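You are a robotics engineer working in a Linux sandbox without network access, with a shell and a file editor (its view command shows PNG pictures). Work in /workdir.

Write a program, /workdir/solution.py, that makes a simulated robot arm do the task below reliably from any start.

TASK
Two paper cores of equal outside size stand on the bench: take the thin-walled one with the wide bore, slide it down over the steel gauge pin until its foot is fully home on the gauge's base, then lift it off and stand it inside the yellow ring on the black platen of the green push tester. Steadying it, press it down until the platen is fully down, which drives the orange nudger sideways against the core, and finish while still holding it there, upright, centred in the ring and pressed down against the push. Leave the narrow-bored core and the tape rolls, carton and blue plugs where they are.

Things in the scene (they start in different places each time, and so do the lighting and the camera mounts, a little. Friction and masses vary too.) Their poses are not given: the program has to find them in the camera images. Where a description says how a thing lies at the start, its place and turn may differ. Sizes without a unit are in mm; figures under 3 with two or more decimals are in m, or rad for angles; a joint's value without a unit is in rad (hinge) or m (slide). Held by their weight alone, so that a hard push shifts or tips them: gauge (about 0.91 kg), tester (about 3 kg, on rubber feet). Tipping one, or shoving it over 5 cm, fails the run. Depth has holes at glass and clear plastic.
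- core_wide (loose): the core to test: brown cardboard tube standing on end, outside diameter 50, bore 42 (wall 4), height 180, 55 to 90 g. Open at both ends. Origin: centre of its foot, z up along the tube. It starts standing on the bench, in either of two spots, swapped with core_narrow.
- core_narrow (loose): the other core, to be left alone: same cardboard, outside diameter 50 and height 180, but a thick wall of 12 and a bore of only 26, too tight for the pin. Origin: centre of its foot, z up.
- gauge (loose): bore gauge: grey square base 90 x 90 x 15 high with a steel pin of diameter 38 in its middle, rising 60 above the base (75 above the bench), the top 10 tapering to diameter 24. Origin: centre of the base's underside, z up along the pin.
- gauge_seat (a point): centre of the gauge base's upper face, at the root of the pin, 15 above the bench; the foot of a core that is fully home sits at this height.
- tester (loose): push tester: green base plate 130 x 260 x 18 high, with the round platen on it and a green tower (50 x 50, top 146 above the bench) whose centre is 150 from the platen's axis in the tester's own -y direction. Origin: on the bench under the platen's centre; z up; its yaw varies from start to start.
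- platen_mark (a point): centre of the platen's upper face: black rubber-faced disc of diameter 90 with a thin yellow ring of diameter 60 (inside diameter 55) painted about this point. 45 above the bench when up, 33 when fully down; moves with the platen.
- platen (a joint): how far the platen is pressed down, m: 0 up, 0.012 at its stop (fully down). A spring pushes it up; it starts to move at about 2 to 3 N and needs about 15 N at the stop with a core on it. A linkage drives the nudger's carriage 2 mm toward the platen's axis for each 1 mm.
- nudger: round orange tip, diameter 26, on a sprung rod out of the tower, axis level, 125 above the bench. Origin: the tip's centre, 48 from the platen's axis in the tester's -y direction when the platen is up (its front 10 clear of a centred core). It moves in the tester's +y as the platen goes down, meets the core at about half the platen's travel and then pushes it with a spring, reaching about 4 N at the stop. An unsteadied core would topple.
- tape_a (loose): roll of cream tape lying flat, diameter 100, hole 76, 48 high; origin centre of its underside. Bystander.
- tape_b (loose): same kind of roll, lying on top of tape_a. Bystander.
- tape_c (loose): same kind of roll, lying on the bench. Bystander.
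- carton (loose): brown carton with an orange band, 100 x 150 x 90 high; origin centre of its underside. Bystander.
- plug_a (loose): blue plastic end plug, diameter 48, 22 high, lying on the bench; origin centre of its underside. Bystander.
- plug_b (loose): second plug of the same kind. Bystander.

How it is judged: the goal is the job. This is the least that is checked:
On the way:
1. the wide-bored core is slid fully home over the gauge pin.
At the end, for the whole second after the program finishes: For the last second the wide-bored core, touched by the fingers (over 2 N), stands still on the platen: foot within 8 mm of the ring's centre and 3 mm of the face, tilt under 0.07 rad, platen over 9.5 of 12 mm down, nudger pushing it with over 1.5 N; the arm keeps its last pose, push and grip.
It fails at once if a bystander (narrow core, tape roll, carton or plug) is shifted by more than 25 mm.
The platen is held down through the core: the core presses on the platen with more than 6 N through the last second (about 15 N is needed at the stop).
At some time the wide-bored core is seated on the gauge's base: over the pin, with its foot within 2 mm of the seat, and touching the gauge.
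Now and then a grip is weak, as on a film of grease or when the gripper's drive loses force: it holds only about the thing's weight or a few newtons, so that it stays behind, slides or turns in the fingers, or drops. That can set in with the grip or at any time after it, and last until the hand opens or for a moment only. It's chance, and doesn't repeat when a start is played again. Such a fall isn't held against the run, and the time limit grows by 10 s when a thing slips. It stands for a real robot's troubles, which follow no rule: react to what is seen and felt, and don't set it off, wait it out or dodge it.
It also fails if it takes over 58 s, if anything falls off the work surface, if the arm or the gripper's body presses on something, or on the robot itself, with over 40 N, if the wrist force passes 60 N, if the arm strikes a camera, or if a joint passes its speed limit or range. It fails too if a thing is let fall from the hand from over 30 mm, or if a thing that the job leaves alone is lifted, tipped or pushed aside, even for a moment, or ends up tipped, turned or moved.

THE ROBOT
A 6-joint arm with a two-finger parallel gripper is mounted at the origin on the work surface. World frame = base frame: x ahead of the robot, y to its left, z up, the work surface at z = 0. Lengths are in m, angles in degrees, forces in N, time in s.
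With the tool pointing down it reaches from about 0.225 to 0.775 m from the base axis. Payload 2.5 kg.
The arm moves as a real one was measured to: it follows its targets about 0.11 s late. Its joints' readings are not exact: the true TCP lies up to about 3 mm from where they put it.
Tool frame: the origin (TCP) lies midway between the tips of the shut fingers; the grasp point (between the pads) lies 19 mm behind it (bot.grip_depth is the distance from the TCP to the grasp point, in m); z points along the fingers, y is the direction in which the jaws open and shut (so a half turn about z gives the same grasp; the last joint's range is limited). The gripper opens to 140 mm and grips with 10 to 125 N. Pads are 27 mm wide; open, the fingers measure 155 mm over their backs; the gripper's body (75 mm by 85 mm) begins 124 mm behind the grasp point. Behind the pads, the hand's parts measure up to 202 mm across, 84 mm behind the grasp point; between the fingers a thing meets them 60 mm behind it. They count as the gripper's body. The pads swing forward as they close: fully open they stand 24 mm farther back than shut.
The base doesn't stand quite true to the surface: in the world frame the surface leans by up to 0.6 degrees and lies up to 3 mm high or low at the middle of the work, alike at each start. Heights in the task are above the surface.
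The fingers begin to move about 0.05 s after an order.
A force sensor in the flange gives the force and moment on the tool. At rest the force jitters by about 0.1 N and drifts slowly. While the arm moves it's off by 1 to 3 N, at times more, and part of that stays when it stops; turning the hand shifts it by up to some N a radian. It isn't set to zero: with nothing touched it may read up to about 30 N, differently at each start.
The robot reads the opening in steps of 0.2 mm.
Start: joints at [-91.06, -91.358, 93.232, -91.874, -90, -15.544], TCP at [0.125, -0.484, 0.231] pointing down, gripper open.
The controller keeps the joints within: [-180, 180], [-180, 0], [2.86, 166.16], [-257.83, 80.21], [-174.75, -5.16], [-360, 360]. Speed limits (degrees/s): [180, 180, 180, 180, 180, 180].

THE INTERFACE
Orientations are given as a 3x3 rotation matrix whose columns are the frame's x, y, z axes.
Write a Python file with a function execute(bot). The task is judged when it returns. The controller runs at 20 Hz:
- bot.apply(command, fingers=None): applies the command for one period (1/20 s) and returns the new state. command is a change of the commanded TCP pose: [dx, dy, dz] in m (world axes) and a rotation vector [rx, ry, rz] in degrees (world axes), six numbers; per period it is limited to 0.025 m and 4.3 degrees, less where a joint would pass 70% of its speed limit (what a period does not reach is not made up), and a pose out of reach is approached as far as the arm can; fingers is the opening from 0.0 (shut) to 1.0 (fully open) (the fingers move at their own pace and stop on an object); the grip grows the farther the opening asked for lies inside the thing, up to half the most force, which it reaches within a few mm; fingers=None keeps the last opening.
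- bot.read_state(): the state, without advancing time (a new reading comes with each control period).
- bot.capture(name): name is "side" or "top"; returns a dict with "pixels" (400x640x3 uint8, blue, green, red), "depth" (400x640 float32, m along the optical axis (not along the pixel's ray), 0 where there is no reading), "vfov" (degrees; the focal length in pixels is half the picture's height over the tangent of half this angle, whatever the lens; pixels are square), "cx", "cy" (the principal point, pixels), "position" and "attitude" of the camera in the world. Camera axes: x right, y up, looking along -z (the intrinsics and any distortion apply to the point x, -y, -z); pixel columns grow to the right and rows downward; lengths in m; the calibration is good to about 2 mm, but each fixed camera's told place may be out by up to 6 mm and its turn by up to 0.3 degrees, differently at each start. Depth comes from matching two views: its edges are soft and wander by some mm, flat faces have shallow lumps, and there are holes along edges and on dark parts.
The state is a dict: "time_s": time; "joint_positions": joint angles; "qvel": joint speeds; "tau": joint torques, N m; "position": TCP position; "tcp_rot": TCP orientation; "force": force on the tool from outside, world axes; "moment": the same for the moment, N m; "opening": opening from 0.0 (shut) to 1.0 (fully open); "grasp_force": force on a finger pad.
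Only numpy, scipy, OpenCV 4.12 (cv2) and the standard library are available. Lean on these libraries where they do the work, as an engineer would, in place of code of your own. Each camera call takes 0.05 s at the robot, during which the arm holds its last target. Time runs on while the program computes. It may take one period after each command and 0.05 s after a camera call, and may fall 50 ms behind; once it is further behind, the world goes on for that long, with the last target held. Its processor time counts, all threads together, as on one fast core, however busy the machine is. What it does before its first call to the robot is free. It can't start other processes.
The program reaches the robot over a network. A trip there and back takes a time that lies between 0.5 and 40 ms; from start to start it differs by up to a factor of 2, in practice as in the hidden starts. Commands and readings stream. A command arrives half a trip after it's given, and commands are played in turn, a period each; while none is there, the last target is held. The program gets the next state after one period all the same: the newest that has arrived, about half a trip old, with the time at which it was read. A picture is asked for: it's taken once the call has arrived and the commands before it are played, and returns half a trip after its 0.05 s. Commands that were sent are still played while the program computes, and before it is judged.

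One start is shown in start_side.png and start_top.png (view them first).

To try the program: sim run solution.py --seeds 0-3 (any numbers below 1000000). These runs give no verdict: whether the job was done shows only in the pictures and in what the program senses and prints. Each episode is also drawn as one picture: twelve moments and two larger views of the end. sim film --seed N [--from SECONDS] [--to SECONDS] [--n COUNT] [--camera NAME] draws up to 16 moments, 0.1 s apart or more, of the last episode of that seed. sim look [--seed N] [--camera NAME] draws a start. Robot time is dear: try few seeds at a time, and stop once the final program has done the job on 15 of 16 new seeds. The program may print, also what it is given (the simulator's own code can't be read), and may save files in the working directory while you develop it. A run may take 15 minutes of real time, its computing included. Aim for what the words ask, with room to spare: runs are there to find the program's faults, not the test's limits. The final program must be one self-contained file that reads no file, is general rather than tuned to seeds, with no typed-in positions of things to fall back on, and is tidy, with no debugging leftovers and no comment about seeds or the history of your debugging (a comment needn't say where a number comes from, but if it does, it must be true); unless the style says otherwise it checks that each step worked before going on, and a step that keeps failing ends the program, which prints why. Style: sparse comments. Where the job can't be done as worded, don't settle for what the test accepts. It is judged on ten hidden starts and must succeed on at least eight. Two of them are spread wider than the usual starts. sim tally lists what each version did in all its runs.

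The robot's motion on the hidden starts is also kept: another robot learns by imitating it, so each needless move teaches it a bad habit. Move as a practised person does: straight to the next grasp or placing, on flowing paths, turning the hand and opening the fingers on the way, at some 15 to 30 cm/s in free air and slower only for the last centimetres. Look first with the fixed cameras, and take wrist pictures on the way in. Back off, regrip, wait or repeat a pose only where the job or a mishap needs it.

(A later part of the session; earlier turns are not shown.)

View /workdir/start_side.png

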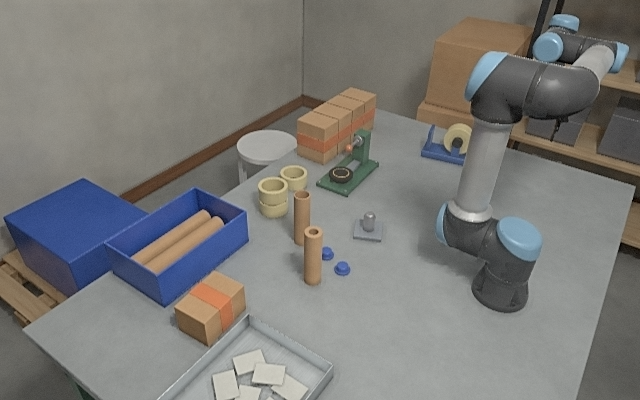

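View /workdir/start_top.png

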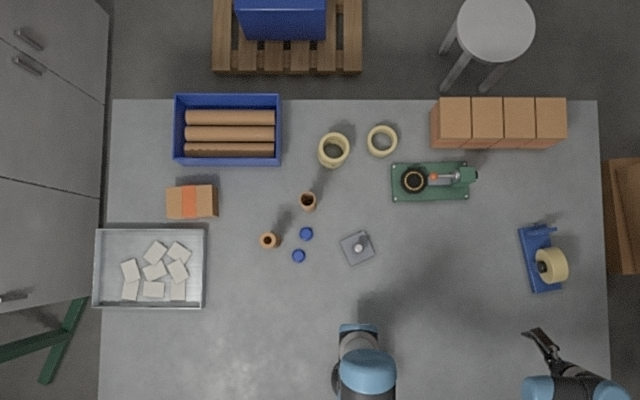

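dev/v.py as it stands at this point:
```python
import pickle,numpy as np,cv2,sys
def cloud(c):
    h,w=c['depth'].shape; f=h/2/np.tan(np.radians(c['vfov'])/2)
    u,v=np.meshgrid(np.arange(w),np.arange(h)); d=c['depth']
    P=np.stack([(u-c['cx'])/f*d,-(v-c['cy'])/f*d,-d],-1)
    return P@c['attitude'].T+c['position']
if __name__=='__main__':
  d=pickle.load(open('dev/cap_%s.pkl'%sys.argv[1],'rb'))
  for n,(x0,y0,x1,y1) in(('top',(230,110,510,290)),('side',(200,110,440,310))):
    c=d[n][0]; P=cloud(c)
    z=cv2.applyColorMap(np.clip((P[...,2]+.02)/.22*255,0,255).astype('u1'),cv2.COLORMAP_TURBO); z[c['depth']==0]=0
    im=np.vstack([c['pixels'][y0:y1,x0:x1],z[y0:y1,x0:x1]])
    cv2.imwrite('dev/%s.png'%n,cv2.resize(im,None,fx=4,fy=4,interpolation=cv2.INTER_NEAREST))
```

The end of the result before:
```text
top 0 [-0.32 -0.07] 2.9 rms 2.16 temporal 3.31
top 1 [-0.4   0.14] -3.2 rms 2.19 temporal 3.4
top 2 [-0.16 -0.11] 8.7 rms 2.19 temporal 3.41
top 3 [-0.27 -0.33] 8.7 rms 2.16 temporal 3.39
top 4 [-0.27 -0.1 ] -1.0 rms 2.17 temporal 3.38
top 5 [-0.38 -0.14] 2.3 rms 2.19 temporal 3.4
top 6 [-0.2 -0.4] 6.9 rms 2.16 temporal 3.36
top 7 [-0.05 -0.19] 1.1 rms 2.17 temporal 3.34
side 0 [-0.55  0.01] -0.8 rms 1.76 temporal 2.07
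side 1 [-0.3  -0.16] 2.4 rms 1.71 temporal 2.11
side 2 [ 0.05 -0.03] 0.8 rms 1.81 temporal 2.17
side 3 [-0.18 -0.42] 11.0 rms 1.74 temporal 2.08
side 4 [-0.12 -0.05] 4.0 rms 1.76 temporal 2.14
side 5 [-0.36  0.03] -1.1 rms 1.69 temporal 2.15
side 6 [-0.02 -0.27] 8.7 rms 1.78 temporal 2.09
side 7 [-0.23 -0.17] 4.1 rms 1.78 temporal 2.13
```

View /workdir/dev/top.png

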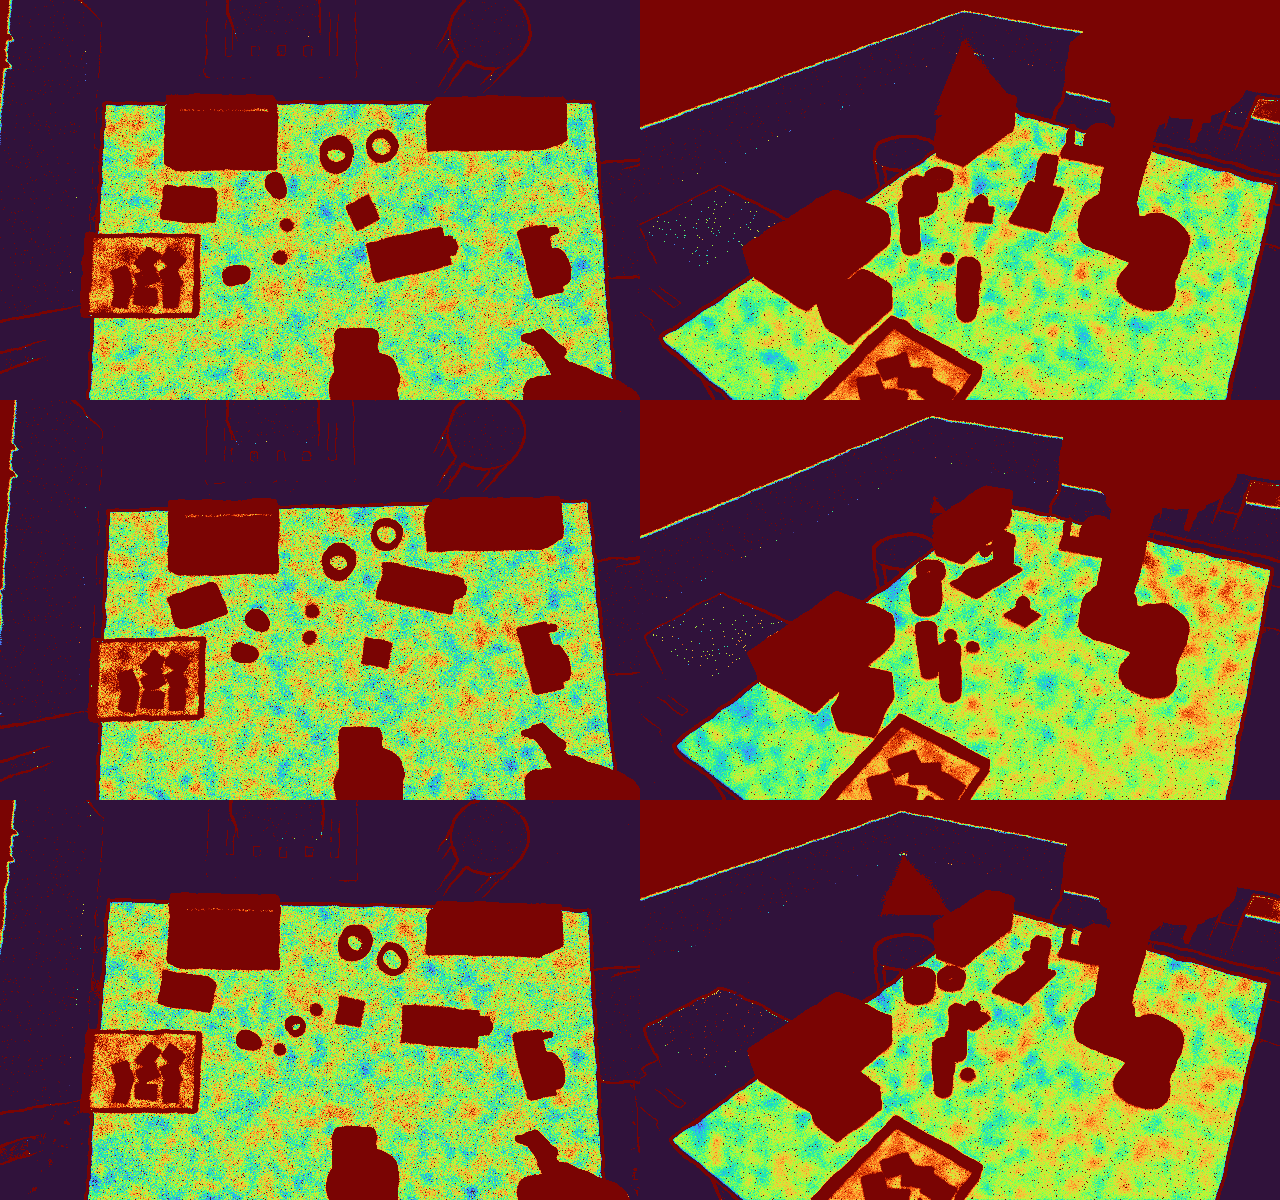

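```bash
cd /workdir; cat > dev/r.py <<'E'
import pickle,numpy as np,cv2,sys
from scipy import ndimage as ni
from scipy.spatial.transform import Rotation as Rot
from v import cloud
def level(c):
    P=cloud(c); m=(c['depth']>0)&(abs(P[...,2])<.025)&(P[...,0]>.15)&(P[...,0]<.8)&(abs(P[...,1])<.5)
    Q=P[m]; A=np.c_[Q[:,:2],np.ones(len(Q))]; mm=np.ones(len(Q),bool)
    for t in(.012,.008,.008):
        k=np.linalg.lstsq(A[mm],Q[mm][:,2],rcond=None)[0]; mm=abs(Q[:,2]-A@k)<t
    n=np.array([-k[0],-k[1],1]); n/=np.linalg.norm(n)
    R=Rot.from_rotvec(np.cross(n,[0,0,1])).as_matrix()
    c=dict(c); c['attitude']=R@c['attitude']; p=c['position']-[0,0,k[2]]; c['position']=R@p
    return c
def rect(c,xy,z,half=.08,res=.001):
    g=np.arange(-half,half,res); X,Y=np.meshgrid(xy[0]+g,xy[1]+g)
    P=(np.dstack([X,Y,X*0+z])-c['position'])@c['attitude']; f=200/np.tan(np.radians(c['vfov'])/2)
    u=c['cx']+f*P[...,0]/-P[...,2]; v=c['cy']-f*P[...,1]/-P[...,2]
    return cv2.remap(c['pixels'],u.astype('f4'),v.astype('f4'),cv2.INTER_CUBIC)
rows=[]
for i in range(8):
    d=pickle.load(open('dev/cap_%d.pkl'%i,'rb')); t=level(d['top'][0]); s=level(d['side'][0]); P=cloud(t)
    hsv=cv2.cvtColor(t['pixels'],cv2.COLOR_BGR2HSV)
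    ws=(t['depth']>0)&(P[...,0]>.2)&(P[...,0]<.75)&(abs(P[...,1])<.45)
    def blobs(m):
        l,n=ni.label(m); return [(int((l==j).sum()),P[l==j].mean(0)) for j in range(1,n+1) if (l==j).sum()>20]
    cores=[b for b in blobs(ws&(P[...,2]>.15)&(P[...,2]<.2)&(hsv[...,0]<25)&(hsv[...,1]>60)) if b[0]<400]
    pins=[b for b in blobs(ws&(P[...,2]>.045)&(P[...,2]<.09)&(hsv[...,1]<45))]
    pl=blobs(ws&(abs(P[...,2]-.045)<.01)&(hsv[...,2]<60))
    print(i,cores,pins,pl)
    pin=max(pins,key=lambda b:b[0])[1]; p=max(pl,key=lambda b:b[0])[1]
    rows.append(np.hstack([rect(c,xy,z) for xy,z in((cores[0][1],.18),(cores[1][1],.18),(pin,.075),(pin,.015),(p,.045)) for c in(t,s)]))
cv2.imwrite('dev/top.png',cv2.resize(np.vstack(rows),None,fx=1.2,fy=1.2))
E
python3 dev/r.py
```

View /workdir/dev/top.png

```text
0 [(156, array([0.64179505, 0.23975836, 0.17037313])), (25, array([0.36940403, 0.33804276, 0.16145996])), (29, array([0.36486301, 0.37932213, 0.16139451]))] [(83, array([ 0.56439544, -0.03688101,  0.06518043])), (28, array([ 0.41878374, -0.13005989,  0.04922111]))] [(33, array([0.74256956, 0.29768265, 0.05051484])), (225, array([ 0.41872628, -0.12943747,  0.04378677])), (161, array([ 0.41588177, -0.12941961,  0.04606662]))]
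1 [(21, array([0.51957669, 0.30181257, 0.15752846])), (148, array([0.43038705, 0.35951244, 0.16966834]))] [(106, array([ 0.42573249, -0.06397476,  0.06827951]))] [(197, array([ 0.65589327, -0.15782278,  0.04289278])), (142, array([ 0.656002  , -0.15534428,  0.04424248]))]
2 [(135, array([0.46812739, 0.32555018, 0.170448  ]))] [(28, array([0.74158799, 0.38492662, 0.06054704])), (104, array([0.57155524, 0.0011331 , 0.06450476])), (21, array([ 0.5418149 , -0.24317451,  0.04838857]))] [(32, array([ 0.56891438, -0.26103256,  0.04136753])), (186, array([ 0.52297227, -0.24011939,  0.04385368])), (154, array([ 0.53422181, -0.24530964,  0.04576916]))]
Traceback (most recent call last):
  File "/workdir/dev/r.py", line 31, in <module>
    rows.append(np.hstack([rect(c,xy,z) for xy,z in((cores[0][1],.18),(cores[1][1],.18),(pin,.075),(pin,.015),(p,.045)) for c in(t,s)]))
                                                                       ~~~~~^^^
IndexError: list index out of range
```

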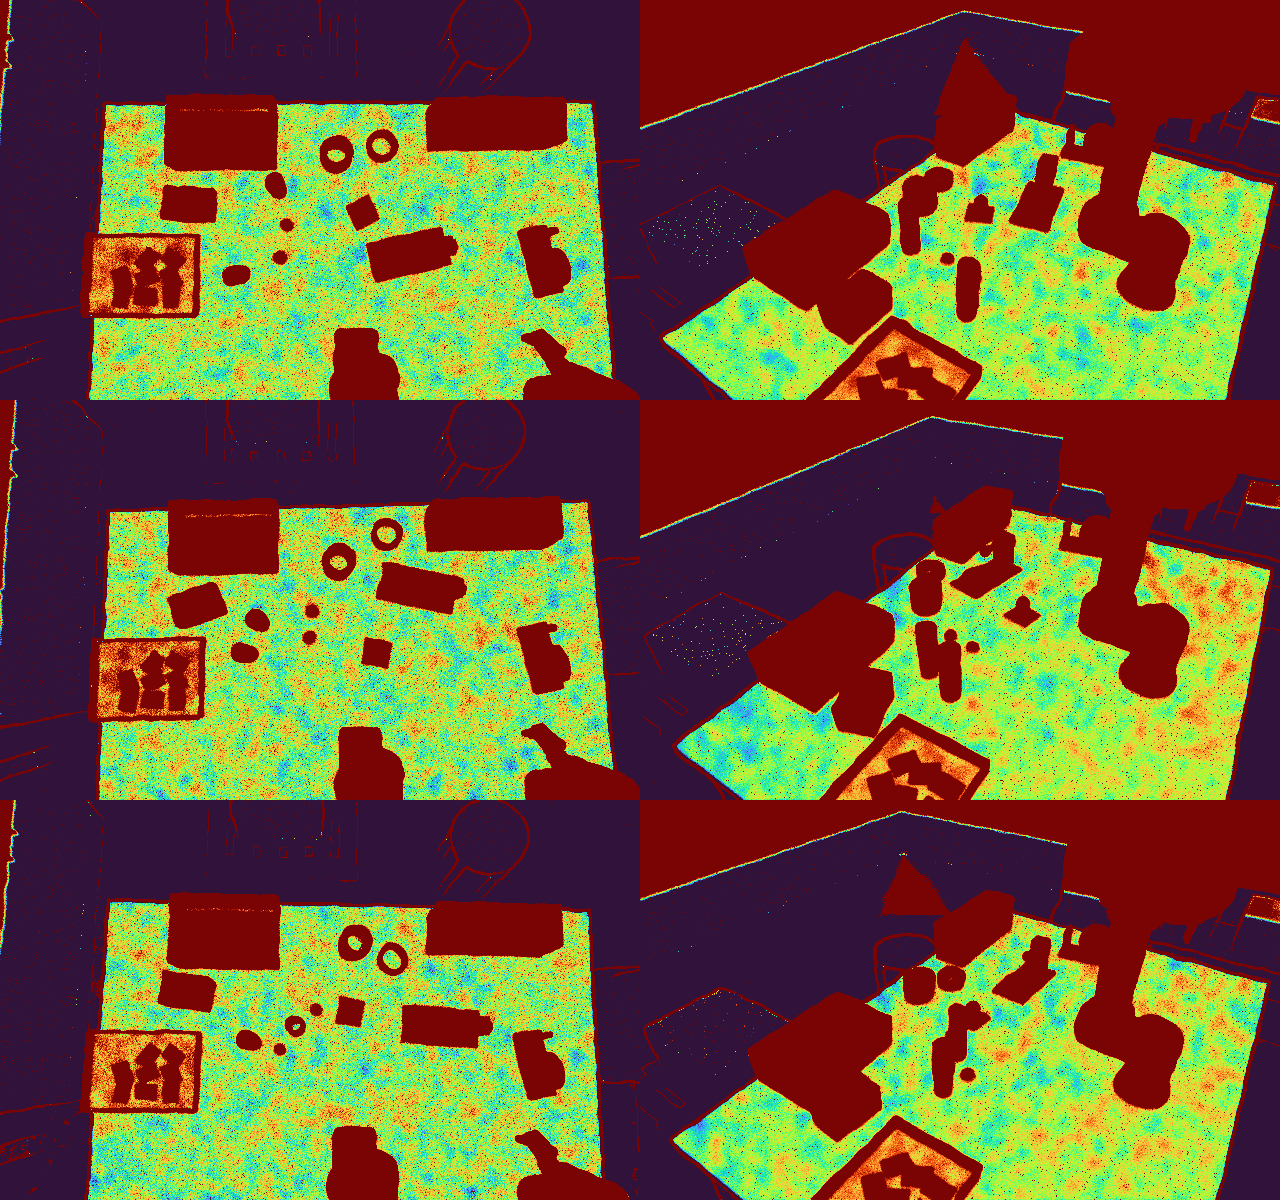

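```bash
cd /workdir; python3 - <<'E'
s=open('dev/r.py').read()
a=s.index("    cores=[");b=s.index("    pins=[")
s=s[:a]+'''    pts=[]
    for c in(t,s):
        Q=cloud(c); h=cv2.cvtColor(c['pixels'],cv2.COLOR_BGR2HSV)
        pts.append(Q[(c['depth']>0)&(Q[...,0]>.15)&(Q[...,0]<.8)&(abs(Q[...,1])<.55)&(Q[...,2]>.11)&(Q[...,2]<.2)&(h[...,0]<22)&(h[...,1]>60)])
    pts=np.vstack(pts); ij=((pts[:,:2]+[0,.6])/.008).astype(int); G=np.zeros((150,150)); np.add.at(G,tuple(ij.T),1)
    l,n=ni.label(G>=2,np.ones((3,3))); L=l[tuple(ij.T)]
    al=[(int((L==j).sum()),pts[L==j].mean(0).round(3),np.ptp(pts[L==j],axis=0).round(3)) for j in range(1,n+1) if (L==j).sum()>30]
    cores=[b for b in al if b[2][:2].max()<.1 and b[0]>150]; print(al)
'''+s[b:]
s=s.replace("print(i,cores,pins,pl)","")
open('dev/r.py','w').write(s)
E
python3 dev/r.py
```

View /workdir/dev/top.png

```text
[(671, array([0.356, 0.367, 0.149]), array([0.063, 0.058, 0.067])), (80, array([ 0.422, -0.177,  0.128]), array([0.025, 0.042, 0.034])), (613, array([0.632, 0.247, 0.156]), array([0.062, 0.069, 0.074])), (1804, array([ 0.782, -0.394,  0.146]), array([0.039, 0.301, 0.059]))]
[(681, array([0.428, 0.358, 0.155]), array([0.053, 0.052, 0.074])), (551, array([0.529, 0.314, 0.147]), array([0.059, 0.065, 0.067])), (54, array([ 0.644, -0.207,  0.13 ]), array([0.021, 0.036, 0.031])), (1906, array([ 0.781, -0.392,  0.148]), array([0.035, 0.298, 0.059]))]
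[(647, array([0.464, 0.336, 0.155]), array([0.064, 0.07 , 0.075])), (423, array([0.514, 0.192, 0.149]), array([0.055, 0.058, 0.068])), (52, array([ 0.532, -0.295,  0.13 ]), array([0.021, 0.037, 0.033])), (1409, array([ 0.789, -0.397,  0.145]), array([0.023, 0.3  , 0.06 ]))]
[(539, array([0.466, 0.26 , 0.154]), array([0.046, 0.053, 0.071])), (449, array([0.579, 0.232, 0.149]), array([0.059, 0.059, 0.068])), (50, array([ 0.588, -0.323,  0.128]), array([0.025, 0.028, 0.029])), (1763, array([ 0.782, -0.395,  0.147]), array([0.032, 0.296, 0.059]))]
[(692, array([0.441, 0.353, 0.156]), array([0.059, 0.059, 0.074])), (62, array([ 0.56 , -0.147,  0.13 ]), array([0.027, 0.031, 0.028])), (454, array([0.606, 0.171, 0.148]), array([0.058, 0.054, 0.066])), (1787, array([ 0.782, -0.396,  0.147]), array([0.031, 0.295, 0.059]))]
[(604, array([0.474, 0.299, 0.157]), array([0.046, 0.054, 0.073])), (62, array([ 0.515, -0.166,  0.128]), array([0.026, 0.026, 0.031])), (497, array([0.641, 0.279, 0.148]), array([0.064, 0.06 , 0.067])), (1988, array([ 0.78 , -0.397,  0.149]), array([0.036, 0.301, 0.059]))]
[(585, array([0.391, 0.357, 0.149]), array([0.052, 0.062, 0.067])), (51, array([ 0.605, -0.331,  0.129]), array([0.021, 0.034, 0.029])), (590, array([0.639, 0.252, 0.156]), array([0.061, 0.065, 0.073])), (1767, array([ 0.782, -0.395,  0.147]), array([0.031, 0.294, 0.059]))]
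[(636, array([0.433, 0.345, 0.156]), array([0.05 , 0.056, 0.073])), (65, array([ 0.569, -0.39 ,  0.129]), array([0.025, 0.037, 0.028])), (553, array([0.619, 0.357, 0.148]), array([0.052, 0.059, 0.069])), (1721, array([ 0.785, -0.398,  0.147]), array([0.026, 0.299, 0.06 ]))]
```

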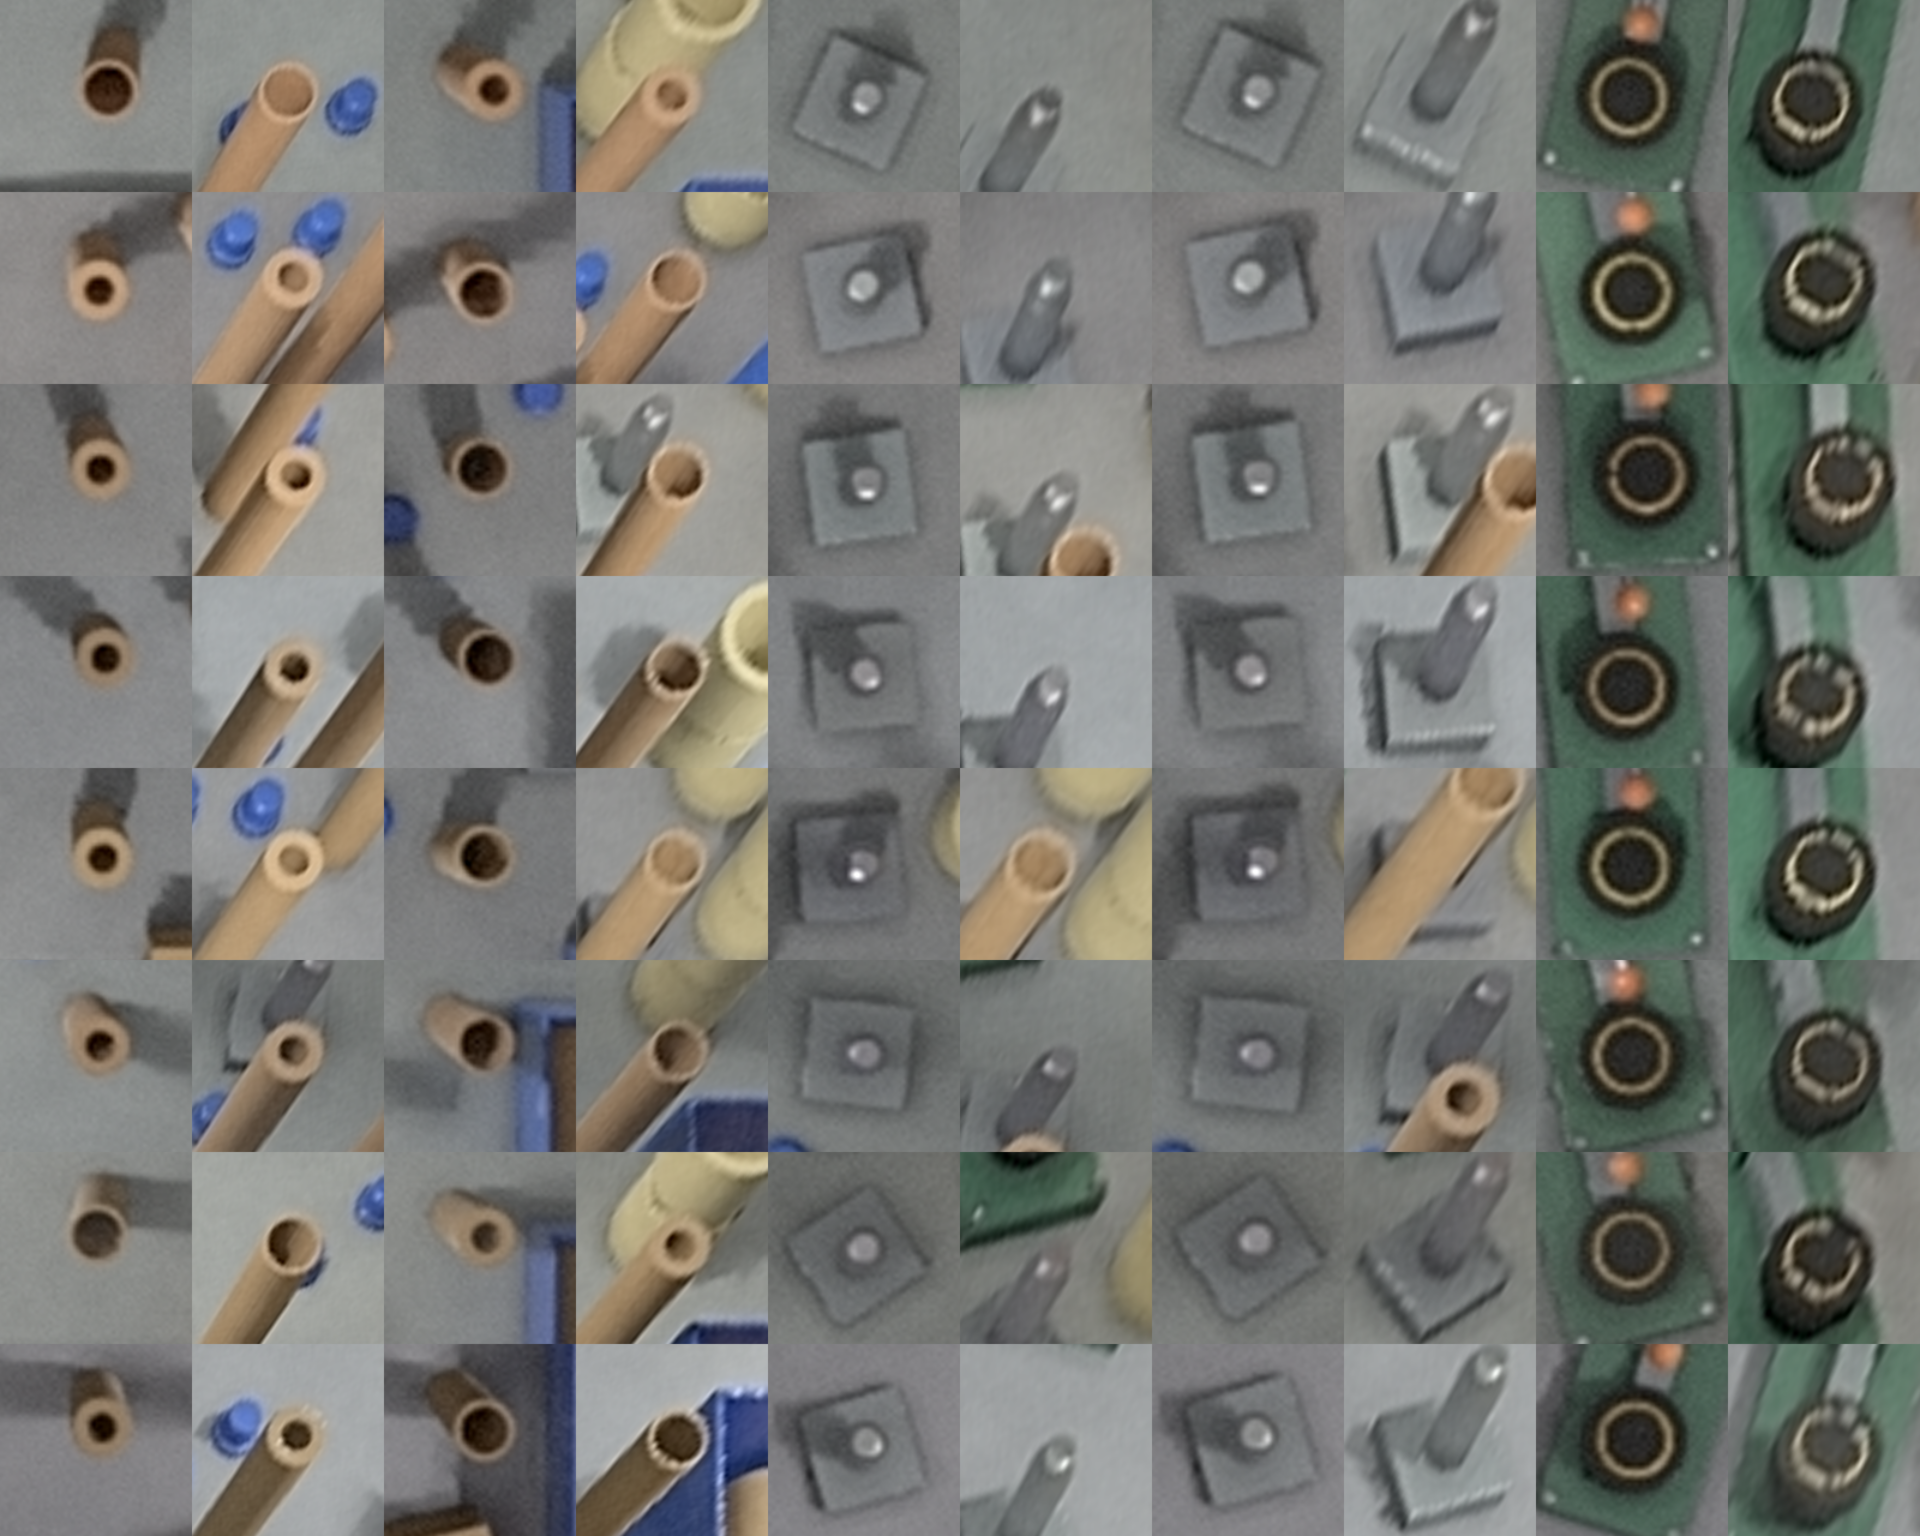

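```bash
cd /workdir; cat > dev/perc.py <<'E'
"""Gauge the wide-bored paper core on the pin, then press it home on the push tester."""
import cv2
import numpy as np
from scipy import ndimage
from scipy.optimize import least_squares
from scipy.spatial.transform import Rotation, Slerp

cv2.setNumThreads(1)

CORE_R, CORE_H, WIDE_BORE_R, NARROW_BORE_R = 0.025, 0.180, 0.021, 0.013
SEAT_Z, PIN_Z, PIN_TIP_R = 0.015, 0.075, 0.012
PLATEN_Z, PLATEN_TRAVEL, RING_R = 0.045, 0.012, 0.02875
UP = np.array([0.0, 0.0, 1.0])
CELL, GRID_ORIGIN, GRID_SHAPE = 0.005, np.array([0.0, -0.7]), (180, 280)


class Failure(Exception):
    pass


def unit(v):
    return v / np.linalg.norm(v)


def at(xy, z):
    return np.array([xy[0], xy[1], z])


def turn_between(a, b):
    axis = np.cross(a, b)
    sine = np.linalg.norm(axis)
    return Rotation.from_rotvec(axis / max(sine, 1e-12) * np.arctan2(sine, a @ b)).as_matrix()


# ---------------------------------------------------------------- vision

class View:
    """One picture, with its camera pose optionally corrected by (rotation, shift)."""

    def __init__(self, shot, fix=(np.eye(3), np.zeros(3))):
        self.pixels, self.depth = shot["pixels"], shot["depth"]
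        self.focal = self.depth.shape[0] / 2 / np.tan(np.radians(shot["vfov"]) / 2)
        self.cx, self.cy = shot["cx"], shot["cy"]
        self.rot = fix[0] @ np.asarray(shot["attitude"])
        self.pos = fix[0] @ np.asarray(shot["position"]) + fix[1]

    def project(self, points):
        local = (points - self.pos) @ self.rot
        scale = self.focal / -local[..., 2]
        return np.stack([self.cx + scale * local[..., 0], self.cy - scale * local[..., 1]], -1)

    def cloud(self, step=1, box=None):
        """Points over the reachable bench, and their HSV colours."""
        u0, v0, u1, v1 = box if box is not None else (0, 0, *self.depth.shape[::-1])
        window = np.s_[v0:v1:step, u0:u1:step]
        v, u = np.nonzero(self.depth[window])
        d = self.depth[window][v, u]
        hsv = cv2.cvtColor(np.ascontiguousarray(self.pixels[window]), cv2.COLOR_BGR2HSV)[v, u]
        rays = np.stack([(u * step + u0 - self.cx) / self.focal, (self.cy - v * step - v0) / self.focal,
                         -np.ones(len(u))], -1)
        p = (rays * d[:, None]) @ self.rot.T + self.pos
        keep = ((p[:, 0] > 0.01) & (p[:, 0] < 0.89) & (np.abs(p[:, 1]) < 0.69) & (p[:, 2] > -0.03)
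                & (np.hypot(p[:, 0], p[:, 1]) > 0.17))
        return p[keep], hsv[keep]

    def sample(self, image, points):
        uv = self.project(points).astype(np.float32)
        return cv2.remap(image, uv[..., 0], uv[..., 1], cv2.INTER_CUBIC, borderMode=cv2.BORDER_REPLICATE)

    def bench_plane(self):
        """Unit normal and offset of the bench: normal . point = offset."""
        p, _ = self.cloud(step=3)
        basis = np.c_[p[:, :2], np.ones(len(p))]
        residual = p[:, 2]
        for band in (0.025, 0.012, 0.008, 0.008):
            near = np.abs(residual) < band
            k = np.linalg.lstsq(basis[near], p[near, 2], rcond=None)[0]
            residual = p[:, 2] - basis @ k
        normal = unit(np.array([-k[0], -k[1], 1.0]))
        return normal, k[2] * normal[2]

    def find_circle(self, guess, z, edges, reach):
        """Centre and score of level circles at height z; edges are (radius, +1 if brighter outside)."""
        res = 0.001
        half = int((max(r for r, _ in edges) + 0.004) / res)
        span = half + int(reach / res)
        grid = np.mgrid[-span:span + 1, -span:span + 1] * res
        patch = self.sample(self.pixels, np.dstack([guess[0] + grid[0], guess[1] + grid[1], 0 * grid[0] + z]))
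        light = cv2.GaussianBlur(np.sqrt(patch[..., 1:].mean(-1, dtype=np.float32)), (0, 0), 0.8)
        slope = np.stack(np.gradient(light), -1)
        slope /= np.linalg.norm(slope, axis=-1, keepdims=True) + 0.15
        offsets = np.dstack(np.mgrid[-half:half + 1, -half:half + 1]) * res
        radius = np.linalg.norm(offsets, axis=-1, keepdims=True) + 1e-9
        band = sum(sign * np.exp(-0.5 * ((radius - r) / 0.001) ** 2) for r, sign in edges)
        kernel = band * offsets / radius / np.abs(band).sum()
        score = cv2.matchTemplate(slope.astype(np.float32), kernel.astype(np.float32), cv2.TM_CCORR)
        best = score.max()
        labels, _ = ndimage.label(score >= best - 0.1 * abs(best))
        peak = labels == labels.flat[score.argmax()]
        centre = np.array(ndimage.center_of_mass((score - best + 0.1 * abs(best)) * peak))
        return guess[:2] + (centre - (span - half)) * res, float(best)

    def find_bore(self, guess, radius, reach=0.025):
        return self.find_circle(guess, CORE_H, [(radius, 1)], reach)

    def find_ring(self, guess, reach=0.025):
        return self.find_circle(guess, PLATEN_Z, [(RING_R - 0.0025, 1), (RING_R + 0.0025, -1)], reach)


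def is_brown(hsv):
    return (hsv[:, 0] > 4) & (hsv[:, 0] < 22) & (hsv[:, 1] > 55)


def cell_of(xy):
    ij = np.clip(((xy[..., :2] - GRID_ORIGIN) / CELL).astype(int), 0, np.array(GRID_SHAPE) - 1)
    return ij[..., 0], ij[..., 1]


def clusters(points, least):
    """Groups of points that hang together in plan view."""
    taken = np.zeros(GRID_SHAPE, np.uint8)
    taken[cell_of(points)] = 1
    count, labels = cv2.connectedComponents(cv2.dilate(taken, np.ones((2, 2), np.uint8)))
    label = labels[cell_of(points)]
    return [points[label == i] for i in np.nonzero(np.bincount(label, minlength=count) >= least)[0]]


def width(points):
    return np.ptp(np.percentile(points[:, :2], [3, 97], axis=0), axis=0).max()


def middle(points):
    return np.percentile(points[:, :2], [5, 95], axis=0).mean(0)


def around(points, xy, inner, outer):
    distance = np.linalg.norm(points[:, :2] - xy, axis=1)
    return (distance >= inner) & (distance < outer)


def find_standing_cores(top, points, hsv):
    """(centre, wide score, narrow score) for each upright core."""
    found = []
    for group in clusters(points[is_brown(hsv) & (points[:, 2] > 0.115) & (points[:, 2] < 0.2)], 60):
        if 0.03 < width(group) < 0.08 and np.percentile(group[:, 2], 90) > 0.155:
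            wide = top.find_bore(middle(group), WIDE_BORE_R)
            narrow = top.find_bore(middle(group), NARROW_BORE_R)
            found.append((wide, narrow))
    return found


def find_pin(top, points, hsv):
    best = None
    for group in clusters(points[(hsv[:, 1] < 60) & (points[:, 2] > 0.05) & (points[:, 2] < 0.09)], 25):
        xy = middle(group)
        base = points[around(points, xy, 0.028, 0.042), 2]
        if width(group) < 0.05 and len(base):
            misfit = np.mean(np.abs(base - SEAT_Z) > 0.008) + abs(np.percentile(group[:, 2], 80) - PIN_Z) / 0.03
            if misfit < 0.9 and (best is None or misfit < best[0]):
                best = misfit, xy
    if best is None:
        raise Failure("the gauge pin is not in view")
    xy, score = top.find_circle(best[1], PIN_Z, [(PIN_TIP_R + 0.001, -1)], 0.010)
    print('  pin', best[0], score, (xy-best[1])*1e3)
    return xy if score > 0.2 else best[1]


def find_platen(top, points, hsv):
    green = points[(hsv[:, 0] > 45) & (hsv[:, 0] < 95) & (hsv[:, 1] > 55)]
    plate = max(clusters(green, 200), key=len, default=None)
    if plate is None:
        raise Failure("the tester is not in view")
    level = points[around(points, middle(plate), 0, 0.15) & (np.abs(points[:, 2] - PLATEN_Z) < 0.009)]
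    rings = [top.find_ring(np.median(group[:, :2], axis=0)) for group in clusters(level, 120)]
    xy, score = max(rings, key=lambda ring: ring[1], default=(None, 0))
    print('  ring', score, len(rings))
    if score < 0.3:
        raise Failure("the yellow ring is not in view")
    return xy


class Scene:
    """The things' places in the bench frame: z up from the bench, x and y close to the world's."""

    def __init__(self, shots):
        planes = {name: View(shot).bench_plane() for name, shot in shots.items()}
        normal = unit(sum(n for n, _ in planes.values()))
        self.to_world = turn_between(UP, normal)
        work = at([0.5, 0], 0)
        self.origin = normal * np.mean([d + (normal - n) @ work for n, d in planes.values()])
        self.fix = {}
        for name, (n, d) in planes.items():
            level, lens = turn_between(n, UP), np.asarray(shots[name]["position"])
            self.fix[name] = level, at(lens @ self.to_world, n @ lens - d) - level @ lens
        top, side = (View(shots[name], self.fix[name]) for name in ("top", "side"))
        points, hsv = top.cloud()
        side_points, side_hsv = side.cloud()
        cores = find_standing_cores(top, np.vstack([points, side_points]), np.vstack([hsv, side_hsv]))
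        print('  cores', [(round(w[1],2), round(n[1],2)) for w, n in cores])
        if len(cores) < 2:
            raise Failure("two standing cores are not in view")
        pairs = [(a[0], b[1]) for a in cores for b in cores if a is not b]
        (wide, _), (narrow, _) = max(pairs, key=lambda pair: pair[0][1] + pair[1][1])
        pin, ring = find_pin(top, points, hsv), find_platen(top, points, hsv)
        seen = [side.find_bore(wide, WIDE_BORE_R), side.find_bore(narrow, NARROW_BORE_R), side.find_ring(ring)]
        print('  side', [(((s-t)*1e3).round(1), round(k,2)) for (s,k),t in zip(seen,(wide,narrow,ring))])
        self.wide, self.narrow, self.pin, self.ring = wide, narrow, pin, ring
E
cat > dev/t.py <<'E'
import pickle,time,numpy as np
from perc import *
np.set_printoptions(precision=3,suppress=True)
for i in range(8):
    d=pickle.load(open('dev/cap_%d.pkl'%i,'rb'))
    for k in (0,1):
        t=time.process_time(); s=Scene({n:d[n][k] for n in('top','side')}); print(i,np.array([s.wide,s.narrow,s.pin,s.ring]).ravel().round(4).tolist(),round(time.process_time()-t,3))
E
python3 dev/t.py
```

```text
  cores [(0.8, 0.55), (0.2, 0.83)]
  pin 0.12223148645107137 0.7109694480895996 [0.422 1.497]
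Traceback (most recent call last):
  File "/workdir/dev/t.py", line 7, in <module>
    t=time.process_time(); s=Scene({n:d[n][k] for n in('top','side')}); print(i,np.array([s.wide,s.narrow,s.pin,s.ring]).ravel().round(4).tolist(),round(time.process_time()-t,3))
                             ~~~~~^^^^^^^^^^^^^^^^^^^^^^^^^^^^^^^^^^^^
  File "/workdir/dev/perc.py", line 204, in __init__
    pin, ring = find_pin(top, points, hsv), find_platen(top, points, hsv)
                                            ~~~~~~~~~~~^^^^^^^^^^^^^^^^^^
  File "/workdir/dev/perc.py", line 172, in find_platen
    raise Failure("the tester is not in view")
perc.Failure: the tester is not in view
```

```bash
cd /workdir; cat > dev/c.py <<'E'
import pickle,time,numpy as np
from perc import *
for i in range(8):
    d=pickle.load(open('dev/cap_%d.pkl'%i,'rb'))
    p,h=View(d['top'][0]).cloud()
    m=(h[:,0]>45)&(h[:,0]<95)&(h[:,1]>35)&(p[:,2]>.012)&(p[:,2]<.03)
    b=abs(p[:,2])<.008
    print(m.sum(),np.percentile(h[m],[10,50,90],axis=0).tolist(),np.percentile(h[b,1],[50,95,99]))
E
python3 dev/c.py
```

```text
1607 [[69.0, 40.0, 82.0], [70.0, 48.0, 95.0], [71.0, 55.0, 103.0]] [ 6. 14. 42.]
967 [[68.0, 44.0, 84.0], [70.0, 55.0, 112.0], [71.0, 64.0, 123.0]] [ 5. 21. 65.]
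1177 [[71.60000000000001, 44.0, 71.0], [73.0, 64.0, 85.0], [73.0, 72.0, 93.0]] [ 2.  9. 30.]
1174 [[71.0, 43.0, 65.0], [73.0, 61.0, 95.0], [74.0, 70.0, 103.0]] [ 6. 11. 35.]
1417 [[72.0, 52.0, 82.0], [73.0, 69.0, 99.0], [74.0, 76.0, 108.0]] [ 4. 13. 56.]
1480 [[69.0, 43.0, 74.0], [70.0, 55.0, 91.0], [71.0, 62.0, 104.0]] [ 7. 13. 42.]
1158 [[68.0, 39.0, 80.0], [71.0, 50.0, 94.0], [73.0, 59.0, 103.0]] [ 5. 15. 34.]
1649 [[73.0, 43.0, 62.0], [74.0, 56.0, 92.0], [75.0, 63.0, 100.0]] [ 6. 11. 42.]
```

```bash
cd /workdir; sed -i 's/(hsv\[:, 0\] < 95) & (hsv\[:, 1\] > 55)\]/(hsv[:, 0] < 95) \& (hsv[:, 1] > 28) \& (points[:, 2] > 0.01)]/' dev/perc.py; python3 dev/t.py
```

```text
  cores [(0.8, 0.55), (0.2, 0.83)]
  pin 0.12223148645107137 0.7109694480895996 [0.422 1.497]
  ring 0.8101624250411987 1
  side [(array([-6.2,  0.5]), 0.64), (array([-8.3,  3.7]), 0.71), (array([-3.9,  1.4]), 0.74)]
0 [0.3633, 0.3633, 0.6407, 0.2425, 0.5628, -0.0348, 0.4133, -0.1284] 0.335
  cores [(0.81, 0.57), (0.2, 0.83)]
  pin 0.08528974404842218 0.7211269736289978 [-2.868  1.126]
  ring 0.815288245677948 1
  side [(array([-6., -0.]), 0.64), (array([-8.2,  3.3]), 0.71), (array([-3.5,  1. ]), 0.75)]
0 [0.3631, 0.3637, 0.6405, 0.2429, 0.5625, -0.0345, 0.413, -0.1282] 0.322
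  cores [(0.23, 0.84), (0.75, 0.67)]
  pin 0.08942035076283261 0.7669183015823364 [-1.946 -0.718]
  ring 0.8132870197296143 1
  side [(array([ 0.7, -3.5]), 0.57), (array([ 1.6, -3. ]), 0.75), (array([ 0.2, -2.5]), 0.67)]
1 [0.5309, 0.3137, 0.43, 0.3551, 0.4246, -0.0706, 0.6555, -0.1597] 0.381
  cores [(0.22, 0.84), (0.75, 0.68)]
  pin 0.11711604158137659 0.7699781060218811 [-2.154 -1.805]
  ring 0.8005436658859253 1
  side [(array([ 0.5, -3.6]), 0.56), (array([ 1.6, -3.2]), 0.75), (array([ 0.2, -2.6]), 0.67)]
1 [0.531, 0.3139, 0.4301, 0.3553, 0.4244, -0.0705, 0.6555, -0.1595] 0.37
  cores [(0.22, 0.83), (0.79, 0.67)]
  pin 0.11860741599671581 0.7207980751991272 [-0.019  2.041]
  ring 0.7875016927719116 1
  side [(array([0.2, 3. ]), 0.66), (array([-0.6,  3.6]), 0.8), (array([1. , 1.6]), 0.62)]
2 [0.5176, 0.1833, 0.4693, 0.3279, 0.5746, 0.0041, 0.5365, -0.2444] 0.371
  cores [(0.21, 0.84), (0.79, 0.64)]
  pin 0.050435776104547116 0.7259053587913513 [-0.193  1.685]
  ring 0.7893164753913879 1
  side [(array([-0.2,  3.1]), 0.66), (array([-0.8,  3.5]), 0.8), (array([0.7, 1.6]), 0.61)]
2 [0.5178, 0.1833, 0.4695, 0.328, 0.5747, 0.0041, 0.5366, -0.2442] 0.395
  cores [(0.4, 0.84), (0.81, 0.54)]
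  pin 0.06812197710129181 0.7290338277816772 [1.158 1.65 ]
  ring 0.8066011667251587 1
  side [(array([-4.5,  8.6]), 0.68), (array([-4.1, 10.1]), 0.82), (array([-3.7,  8. ]), 0.58)]
3 [0.5868, 0.22, 0.4742, 0.2468, 0.443, 0.0214, 0.5954, -0.2767] 0.369
  cores [(0.4, 0.83), (0.8, 0.55)]
  pin 0.0634775423648025 0.7407955527305603 [1.786 3.083]
  ring 0.8089488744735718 1
  side [(array([-5.4,  9.9]), 0.68), (array([-5. , 11.2]), 0.82), (array([-5. , 10.1]), 0.58)]
3 [0.5874, 0.2194, 0.4748, 0.2461, 0.4436, 0.0207, 0.596, -0.2774] 0.381
  cores [(0.21, 0.84), (0.74, 0.57)]
  pin 0.10682092433419801 0.6230540871620178 [-1.665  0.924]
  ring 0.8127758502960205 1
  side [(array([-4.3,  2.2]), 0.52), (array([-4.2,  0.6]), 0.77), (array([-1.,  1.]), 0.69)]
4 [0.611, 0.1658, 0.448, 0.3488, 0.7137, 0.0474, 0.5655, -0.0986] 0.366
  cores [(0.21, 0.85), (0.75, 0.59)]
  pin 0.08283150691980354 0.6356663107872009 [-1.069  0.722]
  ring 0.8121099472045898 1
  side [(array([-3.5,  1.2]), 0.5), (array([-3.8, -0.2]), 0.77), (array([-0.3, -0.3]), 0.69)]
4 [0.6107, 0.1663, 0.4478, 0.3493, 0.7131, 0.0477, 0.5653, -0.0981] 0.353
  cores [(0.29, 0.81), (0.6, 0.64)]
  pin 0.03172006562174803 0.6744980216026306 [-0.12  -1.686]
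  ring 0.7933152914047241 1
  side [(array([2.6, 1.4]), 0.55), (array([1.8, 0.2]), 0.78), (array([ 6.6, -0.6]), 0.69)]
5 [0.6421, 0.2714, 0.4764, 0.2926, 0.5687, 0.1005, 0.5233, -0.1192] 0.355
  cores [(0.31, 0.8), (0.62, 0.65)]
  pin 0.09608370477341695 0.6818366050720215 [-0.272 -2.677]
  ring 0.7984724640846252 1
  side [(array([3.3, 1.5]), 0.56), (array([2.2, 0.4]), 0.78), (array([ 7. , -0.2]), 0.69)]
5 [0.6419, 0.2713, 0.4762, 0.2926, 0.5684, 0.1001, 0.5231, -0.1195] 0.365
  cores [(0.77, 0.5), (0.2, 0.77)]
  pin 0.1093217840893427 0.7288353443145752 [-1.846  0.412]
  ring 0.7812088131904602 1
  side [(array([-1.8,  3.4]), 0.7), (array([-2.9,  4. ]), 0.75), (array([-5.4,  2.9]), 0.58)]
6 [0.3935, 0.3483, 0.646, 0.2452, 0.6101, -0.0998, 0.622, -0.2839] 0.353
  cores [(0.77, 0.52), (0.19, 0.77)]
  pin 0.0734159084076264 0.7317769527435303 [-2.1    0.903]
  ring 0.7823533415794373 1
  side [(array([-2. ,  3.2]), 0.7), (array([-3.1,  3.8]), 0.75), (array([-5.3,  2.4]), 0.58)]
6 [0.3935, 0.3486, 0.6462, 0.2455, 0.6102, -0.0996, 0.622, -0.2836] 0.365
  cores [(0.29, 0.82), (0.71, 0.62)]
  pin 0.08206076395888762 0.7401198148727417 [2.057 3.189]
  ring 0.8178200721740723 1
  side [(array([4.8, 5.3]), 0.71), (array([5.1, 5.2]), 0.84), (array([6.8, 3.9]), 0.6)]
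7 [0.62, 0.3494, 0.4357, 0.3353, 0.4975, -0.0796, 0.5514, -0.347] 0.349
  cores [(0.29, 0.82), (0.71, 0.59)]
  pin 0.07292872221833815 0.7410855293273926 [2.406 2.297]
  ring 0.8172308802604675 1
  side [(array([5. , 5.8]), 0.7), (array([5.4, 5.8]), 0.84), (array([6.9, 5.1]), 0.6)]
7 [0.62, 0.3492, 0.4357, 0.3348, 0.4974, -0.08, 0.5511, -0.3472] 0.365
```

```bash
cd /workdir; cat > dev/mot.py <<'E'

# ---------------------------------------------------------------- motion

DT = 0.05


def hand_down(jaw_angle):
    """Tool orientation pointing down, the jaws closing along the given bearing."""
    y = np.array([np.cos(jaw_angle), np.sin(jaw_angle), 0.0])
    return np.column_stack([np.cross(y, -UP), y, -UP])


def rounded(corners, radii):
    """Dense points along a polyline whose corners are cut by parabolas."""
    path = [corners[0]]
    t = np.linspace(0, 1, 25)[:, None]
    for before, corner, after, (back, ahead) in zip(corners, corners[1:], corners[2:], radii):
        a, b = path[-1] - corner, after - corner
        a = a * min(1.0, back / (np.linalg.norm(a) + 1e-9))
        b = b * min(1.0 if after is corners[-1] else 0.5, ahead / (np.linalg.norm(b) + 1e-9))
        path.extend(corner + (1 - t) ** 2 * a + t ** 2 * b)
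    path = np.array(path + [corners[-1]])
    along = np.r_[0, np.cumsum(np.linalg.norm(np.diff(path, axis=0), axis=1))]
    s = np.linspace(0, along[-1], max(int(along[-1] / 0.002), 8))
    return np.column_stack([np.interp(s, along, path[:, i]) for i in range(3)]), s


def timed(path, s, speed, start_speed, end_speed, accel=0.8):
    """Distance along the path at each control period."""
    ds = s[1] + 1e-9
    bend = np.r_[0, np.linalg.norm(np.diff(path, 2, axis=0), axis=1), 0] / ds ** 2
    v = np.minimum(speed, np.sqrt(1.5 * accel / (bend + 1e-6)))
    v[0], v[-1] = start_speed, end_speed
    gain = 2 * accel * s
    v2 = np.minimum.accumulate(v ** 2 - gain) + gain
    v = np.sqrt(np.maximum(np.minimum.accumulate((v2 + gain)[::-1])[::-1] - gain, 0))
    t = np.r_[0, np.cumsum(2 * ds / (v[1:] + v[:-1] + 1e-9))]
    return np.interp(np.linspace(0, t[-1], max(int(np.ceil(t[-1] / DT)), 1) + 1)[1:], t, s)


class Arm:
    """Streams TCP targets given in the bench frame."""

    def __init__(self, bot, scene):
        self.bot, self.to_world, self.origin = bot, scene.to_world, scene.origin
        self.read(bot.read_state())
        self.target, self.target_rot = self.pos.copy(), self.rot.copy()

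    def read(self, state):
        self.pos = (state["position"] - self.origin) @ self.to_world
        self.rot = self.to_world.T @ state["tcp_rot"]
        self.force = state["force"] @ self.to_world
        self.gap, self.grip, self.time = state["opening"] * 0.14, state["grasp_force"], state["time_s"]
        self.state = state

    def step(self, pos=None, rot=None, gap=None):
        pos = self.target if pos is None else pos
        rot = self.target_rot if rot is None else rot
        turn = Rotation.from_matrix(rot @ self.target_rot.T).as_rotvec(degrees=True)
        command = np.r_[self.to_world @ (pos - self.target), self.to_world @ turn]
        self.target, self.target_rot = pos, rot
        self.read(self.bot.apply(command, None if gap is None else gap / 0.14))
        LOG.append(np.r_[self.time, self.target, self.pos, self.force, self.state['moment'], self.gap, self.grip])

    def travel(self, corners, radii=(), rot=None, gap=None, speed=0.3, start_speed=0.0, end_speed=0.0):
        path, s = rounded([self.target] + corners, radii)
        turn = Slerp([0, 1], Rotation.from_matrix([self.target_rot, self.target_rot if rot is None else rot]))
        for d in timed(path, s, speed, start_speed, end_speed):
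            share = min(d / s[-1] / 0.85, 1)
            self.step(np.array([np.interp(d, s, path[:, i]) for i in range(3)]), turn(share*share*(3-2*share)).as_matrix(), gap)
E
cat > dev/job1.py <<'E'
LOG=[];SH=[]
def execute(bot):
    import pickle,glob
    shots={n:bot.capture(n) for n in('top','side')}
    sc=Scene(shots); arm=Arm(bot,sc)
    def snap(tag):
        SH.append((tag,bot.capture('side'),bot.capture('top'),arm.target.copy(),arm.target_rot.copy()))
    try:
        sight=np.asarray(shots['side']['position'])[:2]-sc.pin
        R=hand_down(np.arctan2(sight[1],sight[0]))
        H=.128
        mid=(arm.target[:2]+sc.wide)/2; mid=unit(mid)*.52
        arm.travel([at(mid,.24),at(sc.wide,.24),at(sc.wide,H)],[(1,1),(.08,.05)],R,.09)
        for i in range(20): arm.step(gap=.04)
        snap('grasp')
        arm.travel([at(sc.wide,H+.1),at(sc.pin,H+.1),at(sc.pin,H+.088)],[(.04,.04),(.03,.01)],speed=.25)
        for i in range(4): arm.step()
        snap('pin')
        f0=arm.force.copy()
        while arm.target[2]>H+.005 and arm.force[2]-f0[2]<6:
            f=arm.force-f0
            arm.step(arm.target+at(np.clip(f[:2]*.0001,-.0005,.0005)*(np.linalg.norm(f[:2])>1.5),-.002 if arm.target[2]>H+.023 else -.0003))
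        for i in range(6): arm.step()
        snap('seat')
        e=arm.target[:2]-sc.pin
        arm.travel([at(arm.target,H+.11),at(sc.ring+e,H+.11),at(sc.ring+e,H+.06)],[(.02,.03),(.04,.03)],speed=.25)
        for i in range(4): arm.step()
        snap('ring')
        f0=arm.force.copy()
        while arm.target[2]>H+.02 and arm.force[2]-f0[2]<22:
            arm.step(arm.target+[0,0,-.001 if arm.target[2]>H+.04 else -.0003])
        for i in range(15): arm.step()
        snap('end')
    finally:
        n=len(glob.glob('/workdir/dev/run_*.pkl'))
        pickle.dump((shots,np.array(LOG),SH),open('/workdir/dev/run_%d.pkl'%n,'wb'))
E
cat dev/perc.py dev/mot.py dev/job1.py > dev/p1.py; sim run dev/p1.py --seeds 0-1; ls pics
```

```text
seed 0: ran (17.98 s, 0.06 s of it while the program computed)
  peaks (forces smoothed over 0.04 s; joint_speed as a share of its limit): {'wrist_N': 30.74, 'joint_speed': 0.43}
  printed:
      cores [(0.8, 0.55), (0.2, 0.83)]
      pin 0.12223148645107137 0.7109694480895996 [0.42229035 1.49726908]
      ring 0.8101624250411987 1
      side [(array([-5.7,  0.4]), 0.63), (array([-7.7,  3.5]), 0.72), (array([-3.5,  1.4]), 0.75)]
seed 1: ran (18.4 s, 0.07 s of it while the program computed)
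  peaks (forces smoothed over 0.04 s; joint_speed as a share of its limit): {'wrist_N': 27.69, 'joint_speed': 0.45}
  printed:
      cores [(0.23, 0.84), (0.75, 0.67)]
      pin 0.08942035076283261 0.7669183015823364 [-1.9463062 -0.7183326]
      ring 0.8135574460029602 1
      side [(array([ 0.6, -3. ]), 0.56), (array([ 1.6, -2.5]), 0.75), (array([ 0. , -1.6]), 0.67)]
seed 0 drawn, picture: /workdir/pics/film_10_0.png
seed 1 drawn, picture: /workdir/pics/film_10_1.png
2 run
film_10_0.png
film_10_1.png
```

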